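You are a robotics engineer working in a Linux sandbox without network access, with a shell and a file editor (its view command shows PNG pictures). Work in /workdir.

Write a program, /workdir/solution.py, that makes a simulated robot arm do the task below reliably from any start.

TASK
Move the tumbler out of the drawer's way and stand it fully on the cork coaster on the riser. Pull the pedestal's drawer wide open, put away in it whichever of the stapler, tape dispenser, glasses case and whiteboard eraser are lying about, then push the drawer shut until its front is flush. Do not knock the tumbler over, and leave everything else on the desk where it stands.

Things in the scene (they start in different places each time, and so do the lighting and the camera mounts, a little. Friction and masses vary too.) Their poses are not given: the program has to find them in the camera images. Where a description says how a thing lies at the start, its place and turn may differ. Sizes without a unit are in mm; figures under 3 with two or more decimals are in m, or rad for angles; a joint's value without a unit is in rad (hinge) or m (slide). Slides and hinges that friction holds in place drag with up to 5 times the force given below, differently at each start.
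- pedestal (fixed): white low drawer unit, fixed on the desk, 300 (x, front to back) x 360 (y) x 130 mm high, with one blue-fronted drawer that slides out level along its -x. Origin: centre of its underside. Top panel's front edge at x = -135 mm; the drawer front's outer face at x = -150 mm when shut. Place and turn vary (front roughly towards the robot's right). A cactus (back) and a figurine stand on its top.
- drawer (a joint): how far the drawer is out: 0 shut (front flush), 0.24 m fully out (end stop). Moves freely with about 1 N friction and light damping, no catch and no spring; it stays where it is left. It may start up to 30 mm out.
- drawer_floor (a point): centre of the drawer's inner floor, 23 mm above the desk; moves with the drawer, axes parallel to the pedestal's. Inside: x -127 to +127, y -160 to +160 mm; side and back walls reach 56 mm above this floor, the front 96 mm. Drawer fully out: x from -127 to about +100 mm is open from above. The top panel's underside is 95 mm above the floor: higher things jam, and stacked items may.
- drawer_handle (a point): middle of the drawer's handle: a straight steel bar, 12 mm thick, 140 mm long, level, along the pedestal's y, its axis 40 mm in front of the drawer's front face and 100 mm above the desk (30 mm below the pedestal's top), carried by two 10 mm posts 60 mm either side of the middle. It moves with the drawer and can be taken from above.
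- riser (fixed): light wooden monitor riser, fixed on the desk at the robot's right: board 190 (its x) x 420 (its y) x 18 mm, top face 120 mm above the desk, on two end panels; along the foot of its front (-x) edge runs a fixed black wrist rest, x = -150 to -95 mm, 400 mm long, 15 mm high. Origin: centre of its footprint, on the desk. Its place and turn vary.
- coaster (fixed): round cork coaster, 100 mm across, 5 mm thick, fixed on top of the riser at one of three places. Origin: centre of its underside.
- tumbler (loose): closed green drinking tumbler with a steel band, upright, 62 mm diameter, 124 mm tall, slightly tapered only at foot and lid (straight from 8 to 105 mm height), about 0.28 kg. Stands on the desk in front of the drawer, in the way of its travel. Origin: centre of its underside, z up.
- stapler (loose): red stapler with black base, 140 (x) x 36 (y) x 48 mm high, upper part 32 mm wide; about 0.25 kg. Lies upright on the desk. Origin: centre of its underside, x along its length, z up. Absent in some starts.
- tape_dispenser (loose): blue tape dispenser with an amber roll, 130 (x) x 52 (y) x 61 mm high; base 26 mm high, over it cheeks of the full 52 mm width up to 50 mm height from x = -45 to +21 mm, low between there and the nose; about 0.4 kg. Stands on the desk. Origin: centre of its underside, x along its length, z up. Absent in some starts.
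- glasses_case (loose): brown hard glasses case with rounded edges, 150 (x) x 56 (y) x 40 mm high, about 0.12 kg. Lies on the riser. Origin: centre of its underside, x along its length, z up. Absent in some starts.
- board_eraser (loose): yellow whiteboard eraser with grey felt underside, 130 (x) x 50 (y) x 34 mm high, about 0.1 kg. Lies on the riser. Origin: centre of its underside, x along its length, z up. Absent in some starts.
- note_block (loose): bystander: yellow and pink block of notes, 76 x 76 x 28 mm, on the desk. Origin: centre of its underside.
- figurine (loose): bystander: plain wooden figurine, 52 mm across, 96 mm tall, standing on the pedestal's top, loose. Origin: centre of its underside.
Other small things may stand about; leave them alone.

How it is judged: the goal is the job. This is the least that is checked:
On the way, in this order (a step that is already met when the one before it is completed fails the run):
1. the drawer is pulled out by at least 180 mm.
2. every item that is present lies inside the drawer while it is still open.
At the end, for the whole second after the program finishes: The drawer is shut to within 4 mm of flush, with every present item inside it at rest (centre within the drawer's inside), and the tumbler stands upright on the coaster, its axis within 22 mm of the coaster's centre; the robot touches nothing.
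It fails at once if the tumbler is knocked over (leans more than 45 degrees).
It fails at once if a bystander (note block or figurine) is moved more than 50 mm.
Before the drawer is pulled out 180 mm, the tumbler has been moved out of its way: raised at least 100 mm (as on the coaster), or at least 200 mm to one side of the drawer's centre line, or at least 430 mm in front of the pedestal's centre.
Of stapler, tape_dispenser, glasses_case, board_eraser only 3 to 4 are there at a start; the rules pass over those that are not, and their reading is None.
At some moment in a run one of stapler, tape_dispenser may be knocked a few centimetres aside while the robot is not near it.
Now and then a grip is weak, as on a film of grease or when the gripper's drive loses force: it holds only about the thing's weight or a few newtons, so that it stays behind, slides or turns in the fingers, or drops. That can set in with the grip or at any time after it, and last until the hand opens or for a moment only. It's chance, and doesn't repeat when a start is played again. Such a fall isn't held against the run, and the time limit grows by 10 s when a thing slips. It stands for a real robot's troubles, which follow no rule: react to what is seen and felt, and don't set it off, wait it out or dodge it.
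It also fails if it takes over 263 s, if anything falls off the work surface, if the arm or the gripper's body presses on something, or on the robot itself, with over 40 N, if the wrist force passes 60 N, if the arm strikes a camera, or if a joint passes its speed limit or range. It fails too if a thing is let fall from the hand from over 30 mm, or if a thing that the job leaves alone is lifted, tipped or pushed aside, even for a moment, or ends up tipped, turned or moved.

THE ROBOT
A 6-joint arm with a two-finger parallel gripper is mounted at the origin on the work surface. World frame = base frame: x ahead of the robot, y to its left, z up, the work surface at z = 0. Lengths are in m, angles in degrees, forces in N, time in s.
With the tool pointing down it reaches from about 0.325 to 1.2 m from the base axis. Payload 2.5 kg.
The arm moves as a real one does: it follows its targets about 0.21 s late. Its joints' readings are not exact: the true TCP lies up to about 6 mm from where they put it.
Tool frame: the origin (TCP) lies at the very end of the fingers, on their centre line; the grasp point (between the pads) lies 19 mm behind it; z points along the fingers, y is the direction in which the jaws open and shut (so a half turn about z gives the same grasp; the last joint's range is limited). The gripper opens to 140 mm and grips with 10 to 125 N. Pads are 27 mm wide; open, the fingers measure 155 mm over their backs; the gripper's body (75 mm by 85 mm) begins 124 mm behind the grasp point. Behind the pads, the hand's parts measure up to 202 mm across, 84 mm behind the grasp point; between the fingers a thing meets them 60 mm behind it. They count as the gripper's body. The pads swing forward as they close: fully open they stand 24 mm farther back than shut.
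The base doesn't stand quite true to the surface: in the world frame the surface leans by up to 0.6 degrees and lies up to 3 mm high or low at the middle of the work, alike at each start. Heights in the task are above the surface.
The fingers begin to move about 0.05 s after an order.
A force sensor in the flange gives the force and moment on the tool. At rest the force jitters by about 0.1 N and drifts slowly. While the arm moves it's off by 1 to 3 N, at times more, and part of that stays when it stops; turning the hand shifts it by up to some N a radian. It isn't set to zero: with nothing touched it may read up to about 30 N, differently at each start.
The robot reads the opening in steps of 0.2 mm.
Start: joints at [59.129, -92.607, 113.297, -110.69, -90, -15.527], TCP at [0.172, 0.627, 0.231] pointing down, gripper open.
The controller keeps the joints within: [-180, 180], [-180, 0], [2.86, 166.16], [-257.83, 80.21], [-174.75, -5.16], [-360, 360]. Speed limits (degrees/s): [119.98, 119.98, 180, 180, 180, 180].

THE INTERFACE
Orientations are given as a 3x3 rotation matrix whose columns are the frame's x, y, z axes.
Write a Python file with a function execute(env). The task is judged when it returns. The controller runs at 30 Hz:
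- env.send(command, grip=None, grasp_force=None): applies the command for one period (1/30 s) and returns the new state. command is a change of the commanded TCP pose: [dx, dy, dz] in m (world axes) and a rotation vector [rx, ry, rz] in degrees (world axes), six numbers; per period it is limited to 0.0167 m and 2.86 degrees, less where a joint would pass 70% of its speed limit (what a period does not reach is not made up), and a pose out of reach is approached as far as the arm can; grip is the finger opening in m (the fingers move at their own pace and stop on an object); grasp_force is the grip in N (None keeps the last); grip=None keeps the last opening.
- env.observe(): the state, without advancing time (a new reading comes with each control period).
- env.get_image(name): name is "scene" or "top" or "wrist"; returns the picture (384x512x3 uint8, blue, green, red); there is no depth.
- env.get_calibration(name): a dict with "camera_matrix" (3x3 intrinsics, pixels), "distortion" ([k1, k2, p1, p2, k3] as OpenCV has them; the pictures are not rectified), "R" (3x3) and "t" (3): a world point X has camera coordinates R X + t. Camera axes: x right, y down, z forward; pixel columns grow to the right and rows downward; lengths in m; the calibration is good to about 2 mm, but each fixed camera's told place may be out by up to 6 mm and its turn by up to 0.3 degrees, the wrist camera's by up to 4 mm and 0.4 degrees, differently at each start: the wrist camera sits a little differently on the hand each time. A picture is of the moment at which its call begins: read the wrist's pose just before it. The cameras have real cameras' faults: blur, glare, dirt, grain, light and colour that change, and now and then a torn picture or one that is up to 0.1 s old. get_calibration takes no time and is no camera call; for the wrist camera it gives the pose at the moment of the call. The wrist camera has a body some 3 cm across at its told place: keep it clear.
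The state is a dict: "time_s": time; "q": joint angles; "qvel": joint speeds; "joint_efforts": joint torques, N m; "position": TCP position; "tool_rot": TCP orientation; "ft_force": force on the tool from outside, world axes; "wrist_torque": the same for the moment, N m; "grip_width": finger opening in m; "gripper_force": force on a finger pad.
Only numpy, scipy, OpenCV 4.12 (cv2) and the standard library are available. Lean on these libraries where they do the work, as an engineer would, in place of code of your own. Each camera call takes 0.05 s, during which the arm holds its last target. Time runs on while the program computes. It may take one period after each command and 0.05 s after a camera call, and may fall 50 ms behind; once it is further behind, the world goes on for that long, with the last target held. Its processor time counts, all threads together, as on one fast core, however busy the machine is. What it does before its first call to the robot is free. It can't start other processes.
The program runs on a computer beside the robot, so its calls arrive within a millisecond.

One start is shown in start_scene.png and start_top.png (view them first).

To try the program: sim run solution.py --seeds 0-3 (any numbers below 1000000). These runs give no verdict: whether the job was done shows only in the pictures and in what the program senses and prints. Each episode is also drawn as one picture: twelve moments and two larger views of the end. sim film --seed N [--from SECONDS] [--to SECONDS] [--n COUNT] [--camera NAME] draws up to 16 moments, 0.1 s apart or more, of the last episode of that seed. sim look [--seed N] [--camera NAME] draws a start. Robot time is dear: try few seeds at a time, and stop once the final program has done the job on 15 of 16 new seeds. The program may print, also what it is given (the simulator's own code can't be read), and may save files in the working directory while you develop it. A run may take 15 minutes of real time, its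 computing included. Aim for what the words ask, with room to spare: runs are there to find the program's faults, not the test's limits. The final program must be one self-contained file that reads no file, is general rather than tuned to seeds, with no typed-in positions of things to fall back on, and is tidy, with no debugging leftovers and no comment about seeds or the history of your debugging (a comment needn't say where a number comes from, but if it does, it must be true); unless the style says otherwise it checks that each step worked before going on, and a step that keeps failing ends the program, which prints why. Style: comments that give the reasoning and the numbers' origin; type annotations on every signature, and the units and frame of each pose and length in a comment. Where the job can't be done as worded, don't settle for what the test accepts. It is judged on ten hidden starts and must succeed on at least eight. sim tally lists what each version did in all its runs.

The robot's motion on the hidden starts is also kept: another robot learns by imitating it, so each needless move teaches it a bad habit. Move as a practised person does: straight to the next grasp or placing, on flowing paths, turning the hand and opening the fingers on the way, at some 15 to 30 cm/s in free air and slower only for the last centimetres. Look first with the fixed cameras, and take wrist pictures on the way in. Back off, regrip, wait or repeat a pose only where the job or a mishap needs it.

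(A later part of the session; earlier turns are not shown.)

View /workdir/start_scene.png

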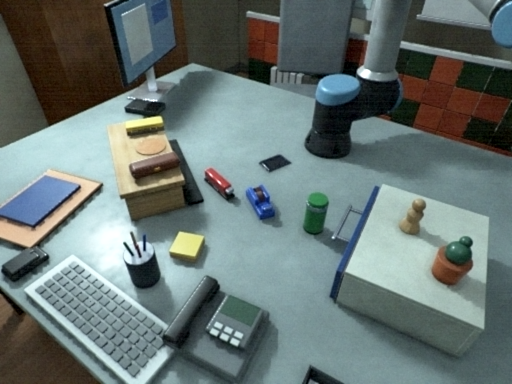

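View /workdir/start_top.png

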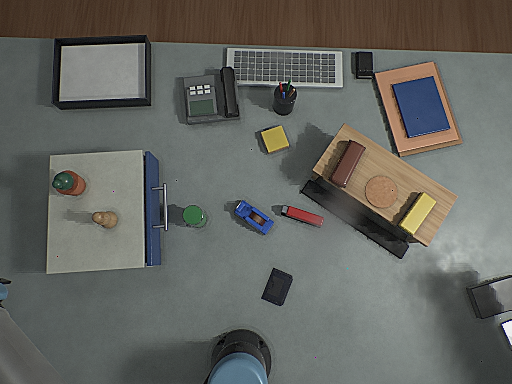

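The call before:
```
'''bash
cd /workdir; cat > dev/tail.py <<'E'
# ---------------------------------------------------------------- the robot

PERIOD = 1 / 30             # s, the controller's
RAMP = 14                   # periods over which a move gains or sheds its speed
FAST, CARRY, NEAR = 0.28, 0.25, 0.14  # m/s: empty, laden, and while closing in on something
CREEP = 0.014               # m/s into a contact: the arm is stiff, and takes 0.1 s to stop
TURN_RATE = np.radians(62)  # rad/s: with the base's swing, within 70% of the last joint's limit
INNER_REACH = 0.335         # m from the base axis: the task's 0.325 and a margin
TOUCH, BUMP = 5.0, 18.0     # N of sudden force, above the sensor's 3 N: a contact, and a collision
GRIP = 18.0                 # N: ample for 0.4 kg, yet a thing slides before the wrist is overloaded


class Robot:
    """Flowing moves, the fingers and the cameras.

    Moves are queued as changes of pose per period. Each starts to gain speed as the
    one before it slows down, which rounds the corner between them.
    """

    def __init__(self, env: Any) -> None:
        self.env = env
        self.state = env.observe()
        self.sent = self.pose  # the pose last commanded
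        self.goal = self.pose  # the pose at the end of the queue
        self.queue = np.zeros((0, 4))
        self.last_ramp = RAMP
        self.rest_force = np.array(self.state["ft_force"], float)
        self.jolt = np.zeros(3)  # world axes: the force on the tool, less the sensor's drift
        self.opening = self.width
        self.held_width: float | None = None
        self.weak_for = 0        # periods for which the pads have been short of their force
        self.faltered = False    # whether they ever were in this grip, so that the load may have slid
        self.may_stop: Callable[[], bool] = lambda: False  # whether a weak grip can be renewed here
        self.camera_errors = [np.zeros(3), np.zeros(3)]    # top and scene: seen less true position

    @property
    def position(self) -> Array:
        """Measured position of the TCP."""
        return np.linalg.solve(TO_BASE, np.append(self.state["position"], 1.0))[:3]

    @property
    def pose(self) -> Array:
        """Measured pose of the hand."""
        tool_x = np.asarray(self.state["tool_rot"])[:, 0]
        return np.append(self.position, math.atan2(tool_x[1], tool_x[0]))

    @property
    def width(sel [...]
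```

```text
0 stap 0.59 tape 0.52 glas 0.17 eras 0.18 votes 1.50/0.81 [-0.033  0.14 ] out 23 pull 0.232 0.232 open 38 40 40 40 0.91 0.00
1 stap 0.52 tape 0.41 glas 0.17 eras 0.19 votes 1.46/1.13 [-0.029  0.136] out 9 pull 0.232 0.224 open 40 12 40 40 0.91 0.00
2 stap 0.00 tape 0.00 glas 0.12 eras 0.15 votes 1.47/0.90 [-0.033 -0.124] out 17 pull 0.232 0.232 open 40 32 0.79 0.00
3 stap 0.62 tape 0.44 glas 0.14 eras 0.14 votes 1.57/0.97 [-0.021 -0.128] out 2 pull 0.232 0.232 open 40 40 35 40 0.79 0.00
4 stap 0.64 tape 0.51 glas 0.00 eras 0.15 votes 1.64/0.91 [-0.029 -0.124] out 16 pull 0.232 0.224 open 40 22 32 0.84 0.00
5 stap 0.55 tape 0.34 glas 0.10 eras 0.12 votes 1.52/0.69 [-0.017  0.   ] out 1 pull 0.232 0.232 open 40 40 32 40 0.81 0.00
6 stap 0.00 tape 0.52 glas 0.19 eras 0.20 votes 1.45/0.63 [-0.025 -0.004] out 28 pull 0.232 0.232 open 15 30 40 0.86 0.00
7 stap 0.66 tape 0.51 glas 0.16 eras 0.20 votes 1.56/0.75 [-0.025  0.004] out 8 pull 0.232 0.232 open 40 40 40 34 0.83 0.00
8 stap 0.57 tape 0.00 glas 0.15 eras 0.18 votes 1.25/0.70 [-0.025  0.144] out 24 pull 0.232 0.232 open 40 40 40 0.82 0.00
9 stap 0.34 tape 0.40 glas 0.08 eras 0.00 votes 0.95/0.59 [-0.033 -0.12 ] out 20 pull 0.232 0.204 open 40 40 30 0.87 0.00
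10 stap 0.00 tape 0.47 glas 0.10 eras 0.17 votes 1.28/0.66 [-0.025 -0.132] out 14 pull 0.232 0.232 open 40 40 36 0.80 0.00
11 stap 0.48 tape 0.37 glas 0.00 eras 0.14 votes 1.63/0.89 [-0.033 -0.124] out 5 pull 0.232 0.232 open 27 29 30 0.78 0.00
16 stap 0.49 tape 0.37 glas 0.11 eras 0.14 votes 1.25/0.85 [-0.029  0.152] out 18 pull 0.232 0.144 park 0.36 open 36 13 40 40 0.84 0.07
18 stap 0.47 tape 0.00 glas 0.08 eras 0.09 votes 1.60/0.73 [-0.025 -0.12 ] out 28 pull 0.232 0.232 open 40 40 31 0.82 0.00
22 stap 0.55 tape 0.44 glas 0.15 eras 0.18 votes 1.42/0.71 [-0.029  0.008] out 13 pull 0.232 0.192 park 0.26 open 40 40 40 29 0.82 0.04
25 stap 0.51 tape 0.34 glas 0.00 eras 0.10 votes 1.53/0.76 [-0.025 -0.124] out -0 pull 0.232 0.172 park 0.25 open 28 23 38 0.80 0.03
28 stap 0.00 tape 0.49 glas 0.13 eras 0.12 votes 1.77/0.72 [-0.033  0.132] out 1 pull 0.232 0.232 open 40 40 40 0.89 0.00
31 stap 0.69 tape 0.39 glas 0.08 eras 0.13 votes 1.89/0.78 [-0.025  0.136] out 19 pull 0.232 0.212 open 14 40 40 40 0.89 0.00
32 stap 0.56 tape 0.00 glas 0.10 eras 0.15 votes 1.33/1.06 [-0.021  0.128] out 20 pull 0.232 0.232 open 40 40 40 0.86 0.00
34 stap 0.15[ 0.45  -0.29   0.     0.927] tape 0.59 glas 0.18 eras 0.18 votes 1.27/1.26 [-0.033  0.148] out 13 pull 0.232 0.232 open 40 40 40 0.86 0.00
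35 stap 0.59 tape 0.43 glas 0.00 eras 0.14 votes 1.72/0.93 [-0.033 -0.124] out 2 pull 0.232 0.188 park 0.25 open 40 18 40 0.87 0.04
37 stap 0.65 tape 0.49 glas 0.00 eras 0.15 votes 1.58/1.27 [-0.025 -0.124] out 9 pull 0.232 0.212 open 40 33 40 0.90 0.00
38 stap 0.49 tape 0.39 glas 0.10 eras 0.13 votes 1.37/0.64 [-0.033 -0.124] out 27 pull 0.232 0.232 open 40 40 40 38 0.84 0.00
39 stap 0.41 tape 0.47 glas 0.14 eras 0.13 votes 1.56/0.98 [-0.029 -0.124] out 16 pull 0.232 0.220 open 40 21 40 40 0.84 0.00
44 stap 0.53 tape 0.35 glas 0.10 eras 0.17 votes 1.52/0.88 [-0.021 -0.124] out 4 pull 0.232 0.232 open 40 40 40 40 0.85 0.00
45 stap 0.61 tape 0.45 glas 0.22 eras 0.13 votes 1.63/0.85 [-0.029  0.   ] out 14 pull 0.232 0.100 park 0.38 open 40 40 33 40 0.85 0.07
seed 45: stopped at 66.06 s: the program stopped with an error, or used up its computing time (66.06 s, 5.38 s of it while the program computed)
  peaks : {'wrist_N': 24.18, 'joint_speed': 0.52}
    Traceback (most recent call last):
      File "/workdir/dev/logged.py", line 1269, in execute
        finally: _pk.dump((E.log,E.ims,E.fits),open(f'/workdir/data/run_{i}.pkl','wb'))
                 ~~~~~~~~^^^^^^^^^^^^^^^^^^^^^^^^^^^^^^^^^^^^^^^^^^^^^^^^^^^^^^^^^^^^^^
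    OSError: [Errno 27] File too large
    [0.0] look over the desk
    To put away: stapler, tape dispenser, glasses case, eraser
    [1.1] stand the tumbler on the coaster
       [4.4] see tumbler  [ -7.5  -0.8 -29.1] 0.74 [ -0.4   5.5 -21.5] 0.75 [ -7.7   0.9 -36.7] 0.72 [ -0.6   6.2 -19.8] 0.76 z 0.233
       [9.0] see coaster  [ 4.3  0.4 -2.6] 0.98 [ 4.1  1.8 -1. ] 0.98 z 0.242
       [10.1] contact [ 598.3 -349.7  185.7] [-0.   0.6  6.9] left 12 w 61.5
       [11.1] see tumbler  [  3.7  -0.1 -18.6] 0.78 [  3.7   0.  -18.2] 0.76 z 0.206
    [11.1] open the drawer
    [11.1] move the tape dispenser aside
       [13.5] see tape dispenser  [0.3 5.  0.2] 0.76 [ 0.3 -6.8  0. ] 0.76 [0.8 2.9 0. ] 0.88 z 0.166
       [18.4] contact [ 282.  -269.7   19.3] [-1.4  3.1 20.2] left 10 w 51.6
       [19.2] see tape dispenser  [-0.9  1.4 -1.7] 0.68 [-0.8  1.3 -1. ] 0.72 z 0.038
       [21.6] see drawer front  [-2.   0.4  0. ] 0.82 [-2.6  0.1  0.1] 0.81 z 0.194
          out 14.2 -> 14.2
       [25.7] see drawer front  [-0.1 -0.6  0.6] 0.83 [-0.  -0.4  0.5] 0.83 z 0.099
          out 232.0 -> 232.4
    [25.7] put away the stapler
       [27.1] see stapler  [ 4.8  5.8 -0.1] 0.96 [3.9 4.7 0.6] 0.99 z 0.134
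       [32.4] contact [617.2  83.6  45.1] [-5.7  0.  20.4] left 16 w 31.0
       [33.2] see stapler  [ 0.4 -0.5  0.8] 0.67 [ 0.4 -0.3  0.5] 0.86 z 0.059
    [33.2] put away the tape dispenser
       [35.8] see tape dispenser  [ 1.1 -2.6  0.4] 0.78 [-2.9 -2.5 -0.9] 0.76 [ 1.  -1.5  0.3] 0.78 [-2.9 -1.6 -1. ] 0.78 z 0.143
       [41.7] contact [553.7  61.3  42. ] [-3.5  1.8 15.5] left 10 w 51.3
       [42.5] see tape dispenser  [ 0.5 -2.6 -0.2] 0.57 [ 0.9 -2.5 -0. ] 0.64 z 0.061
    [42.5] put away the eraser
       [44.5] see eraser  [ 2.6  3.9 -0.9] 0.96 [ 2.2  1.8 -0.4] 0.85 z 0.238
       [45.7] KNOCK 2 stapler [-18.9 -47.2   0.   -1.9]
       [46.2] WEAK [ 674.3 -243.3  127.1] 7.9 49.6
    While trying to put away the eraser: the grip went weak.
       [50.6] contact [482.7  52.8  32.4] [-4.7  1.5 14.8] left 10 w 49.4
       [51.4] see eraser  [-0.6 -1.  -1.2] 0.90 [-0.1 -0.3 -0.5] 0.90 z 0.052
    [51.4] put away the glasses case
       [54.8] see glasses case NONE [4.1 6.9 0. ] 0.85 [4.2 6.5 0. ] 0.82 [4.6 6.  0.2] 0.79 [ 2.1  3.  -4.4] 0.80 [4.8 5.6 0.3] 0.82 [ 4.5  5.9 -0.4] 0.80 z 0.212
    While trying to put away the glasses case: the glasses case is not where it should be.
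       [57.0] FOUND glasses case (0.15, 0.056, 0.04) [ 516.2 -449.2  120.   134.4]
       [57.9] see glasses case NONE [4.2 8.  1. ] 0.84 [4.  8.1 0.8] 0.85 [4.2 8.1 1.1] 0.84 [4.  8.2 0.8] 0.82 [3.5 8.  0.4] 0.79 [ 4.3 -3.1 -5. ] 0.76 z 0.249
    While trying to put away the glasses case: the glasses case is not where it should be.
       [60.0] FOUND glasses case (0.15, 0.056, 0.04) [ 516.1 -448.7  120.   134.9]
       [60.6] see glasses case NONE [4.4 7.5 0.6] 0.84 [4.  7.9 0.7] 0.85 [4.  8.  0.7] 0.82 [4.  7.8 0.5] 0.79 [ 1.7 -0.5 -4.3] 0.80 [4.1 7.7 0.4] 0.82 z 0.274
    While trying to put away the glasses case: the glasses case is not where it should be.
       [62.7] FOUND glasses case (0.15, 0.056, 0.04) [ 516.2 -448.9  120.   134.8]
       [63.2] see glasses case NONE [4.6 7.7 0.6] 0.85 [4.1 8.2 0.9] 0.85 [4.7 7.4 0.5] 0.81 [3.9 8.4 0.5] 0.88 [3.9 8.3 0.3] 0.85 z 0.274
    While trying to put away the glasses case: the glasses case is not where it should be.
       [65.3] FOUND glasses case (0.15, 0.056, 0.04) [ 516.4 -448.7  120.   135.4]
       [66.1] see glasses case NONE [ 4.2  7.4 -0. ] 0.80 [ 4.4  7.3 -0.2] 0.82 [3.6 8.  0. ] 0.81 [3.8 7.5 0. ] 0.80 [ 3.6  8.2 -0.3] 0.81 z 0.261
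    While trying to put away the glasses case: the glasses case is not where it should be.
    Stopped: could not put away the glasses case in 5 tries.
seed 16: ran (70.62 s, 1.93 s of it while the program computed)
  peaks : {'wrist_N': 28.18, 'joint_speed': 0.49}
    [0.0] look over the desk
    To put away: stapler, tape dispenser, glasses case, eraser
    [1.3] stand the tumbler on the coaster
       [4.5] see tumbler  [ -4.7   1.4 -25.9] 0.75 [ 1.   1.6 24.6] 0.76 [ -4.4   1.7 -26.7] 0.76 [ 0.6  4.6 -1.9] 0.81 z 0.233
       [8.8] see coaster  [ -3.  -13.4   1.7] 1.00 [ -2.9 -13.    1.8] 1.00 z 0.237
       [9.9] contact [ 614.6 -278.1  185.4] [-0.4  2.2 10.6] left 11 w 61.0
       [10.8] see tumbler  [  1.4  -0.9 -16.3] 0.74 [  1.   -1.  -17.7] 0.73 z 0.205
    [10.8] open the drawer
    [10.8] move the stapler aside
       [12.9] see stapler  [ 3.9  4.6 -0.5] 1.00 [ 3.8  5.4 -0.6] 1.00 z 0.154
       [16.9] contact [ 447.1 -216.7   19.3] [-2.8  2.9 20.8] left 10 w 31.2
       [17.7] see stapler  [-1.8 -3.1 -1.3] 1.00 [-1.3 -3.5 -1.3] 1.00 z 0.038
       [19.6] see drawer front  [-1.6  4.1 -0. ] 0.54 [-1.4  3.6  0.1] 0.57 z 0.194
          out 17.6 -> 16.1
       [23.7] see drawer front  [1.6 0.9 0.4] 0.53 [2.  0.8 0.7] 0.67 z 0.099
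          out 232.0 -> 231.1
    [23.7] put away the stapler
       [25.4] see stapler  [1.  1.7 0.7] 1.00 [-0.   0.5  2.2] 1.00 z 0.145
       [30.8] contact [628.   57.6  42.1] [-8.   1.4 20.2] left 10 w 31.2
       [31.7] see stapler  [-0.3  0.1 -1.2] 0.97 [ 0.9 -1.4 -0.9] 0.94 z 0.061
    [31.7] put away the tape dispenser
       [34.2] see tape dispenser  [ 5.3  4.9 -0.9] 0.86 [ 5.1  4.8 -0.9] 0.80 z 0.143
       [40.1] contact [561.9  44.9  42.1] [-4.6  0.1 13.8] left 10 w 51.3
       [40.9] see tape dispenser  [ 0.3  0.  -0.7] 0.59 [ 1.  -4.3 -0.3] 0.59 [ 0.2 -2.7 -1. ] 0.68 z 0.076
    [40.9] put away the glasses case
       [43.8] see glasses case  [4.9 6.2 0.4] 0.91 [5.6 5.6 0.5] 0.88 z 0.247
       [48.9] KNOCK 1 tape dispenser [ 1.3 -7.4  0.   3.7]
       [48.9] contact [487.1  57.2 157.8] [-1.8 -1.7 -0.6] left 24 w 55.3
       [51.2] contact [486.   57.5  32.4] [-4.3  0.1 12. ] left 10 w 55.3
       [51.9] see glasses case  [-0.9 -5.8 -2.2] 0.64 [-0.5 -5.9 -1.3] 0.82 z 0.052
    [51.9] put away the eraser
       [54.9] see eraser  [9.4 6.4 1. ] 1.00 [7.  4.3 1.4] 1.00 z 0.235
       [56.1] KNOCK 2 tape dispenser [-3.  10.2  0.  -3.9]
       [60.9] contact [409.6  50.1  31.9] [-3.7 -0.8 10. ] left 9 w 49.4
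       [61.7] see eraser  [ 0.6 -3.7  0.4] 0.90 [ 1.  -2.7  0.2] 0.85 z 0.051
    [61.7] shut the drawer
       [63.8] see drawer front  [ 2.1  1.  -1.6] 1.00 [ 0.2  3.2 -0.1] 0.63 z 0.205
          out 231.1 -> 227.9
       [67.7] contact [509.4 124.1  83. ] [ -1.3 -13.4   1.4] left 18 w 13.1
       [68.6] see drawer front  [-1.4 -3.5  0.9] 0.53 [ 1.7 -2.1  0.4] 0.60 z 0.099
          out -1.4 -> 1.7
    Done.
seed 11: stopped at 45.77 s: the force at the wrist passed 60 N (45.77 s, 1.37 s of it while the program computed)
  peaks : {'wrist_N': 60.75, 'joint_speed': 0.53}
    [0.0] look over the desk
    To put away: stapler, tape dispenser, eraser
    [1.1] stand the tumbler on the coaster
       [4.2] see tumbler  [-0.5  1.4 23.8] 0.79 [  2.5   4.4 -24.7] 0.74 [ -0.7   0.7 -21.7] 0.78 [ 2.5  7.2 58.2] 0.60 z 0.232
       [9.2] see coaster  [ 1.5  1.7 -2.1] 1.00 [ 2.3 -0.6 -1.1] 0.98 z 0.242
       [10.2] contact [ 562.4 -391.7  185.6] [ 1.4 -0.4  6.2] left 12 w 61.0
       [11.3] see tumbler  [ 4.5 -3.8 17.2] 0.38 [  5.2  -3.2 -49.2] 0.51 [ 4.5 -2.8 18.6] 0.68 z 0.222
    [11.3] open the drawer
       [14.3] see drawer front  [-10.4   3.    0.5] 0.59 [-10.1   1.3   0.5] 0.58 z 0.222
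          out 5.0 -> 1.4
       [18.6] see drawer front  [-3.6 -1.   0.6] 0.57 [-2.2 -0.9  0.7] 0.56 z 0.099
          out 232.0 -> 233.2
    [18.6] put away the stapler
       [20.2] see stapler  [4.  4.3 2.1] 1.00 [3.9 3.1 2.5] 0.89 z 0.130
       [25.6] contact [534.9 145.   42.2] [-9.  -0.3 21.5] left 10 w 31.2
       [26.0] KNOCK 2 tape dispenser [54.2 10.3  0.   1.9]
       [26.5] see stapler  [ 1.6 -0.1  0. ] 0.88 [ 1.6 -0.   0.3] 0.89 z 0.061
    [26.5] put away the tape dispenser
       [29.2] see tape dispenser  [-1.2  0.8 -2.7] 0.71 [-4.2 -1.6  2.7] 0.72 [ 1.7  6.9 -1.6] 0.82 [ 1.1  6.4 -1.7] 0.74 [-2.4 -1.7  3.6] 0.74 z 0.132
       [33.8] KNOCK 1 stapler [-1.8 10.4  0.   1.5]
       [33.8] contact [468.6 129.9 150.6] [ 0.   0.9 -0.1] left 23 w 51.3
       [34.2] KNOCK 3 stapler [-0.  -8.9  0.  -0.6]
       [36.1] contact [466.  139.7  41.7] [-7.5 -1.4 20.3] left 9 w 51.3
       [36.9] see tape dispenser  [ 1.8 -0.7  0.8] 0.59 [ 1.9  1.2 -0.3] 0.53 z 0.067
    [36.9] put away the eraser
       [39.4] see eraser  [3.5 5.4 0.4] 0.96 [ 3.5  5.2 -0.1] 0.97 z 0.249
       [41.9] WEAK [ 585.5 -209.4  168.7] 9.5 49.6
       [45.7] contact [396.2 149.8  34.1] [-15.   -0.3  40.3] left 5 w 48.9
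seed 11 drawn, picture: /workdir/pics/film_37_11.png
seed 16 drawn, picture: /workdir/pics/film_37_16.png
seed 45 drawn, picture: /workdir/pics/film_37_45.png
3 run
```

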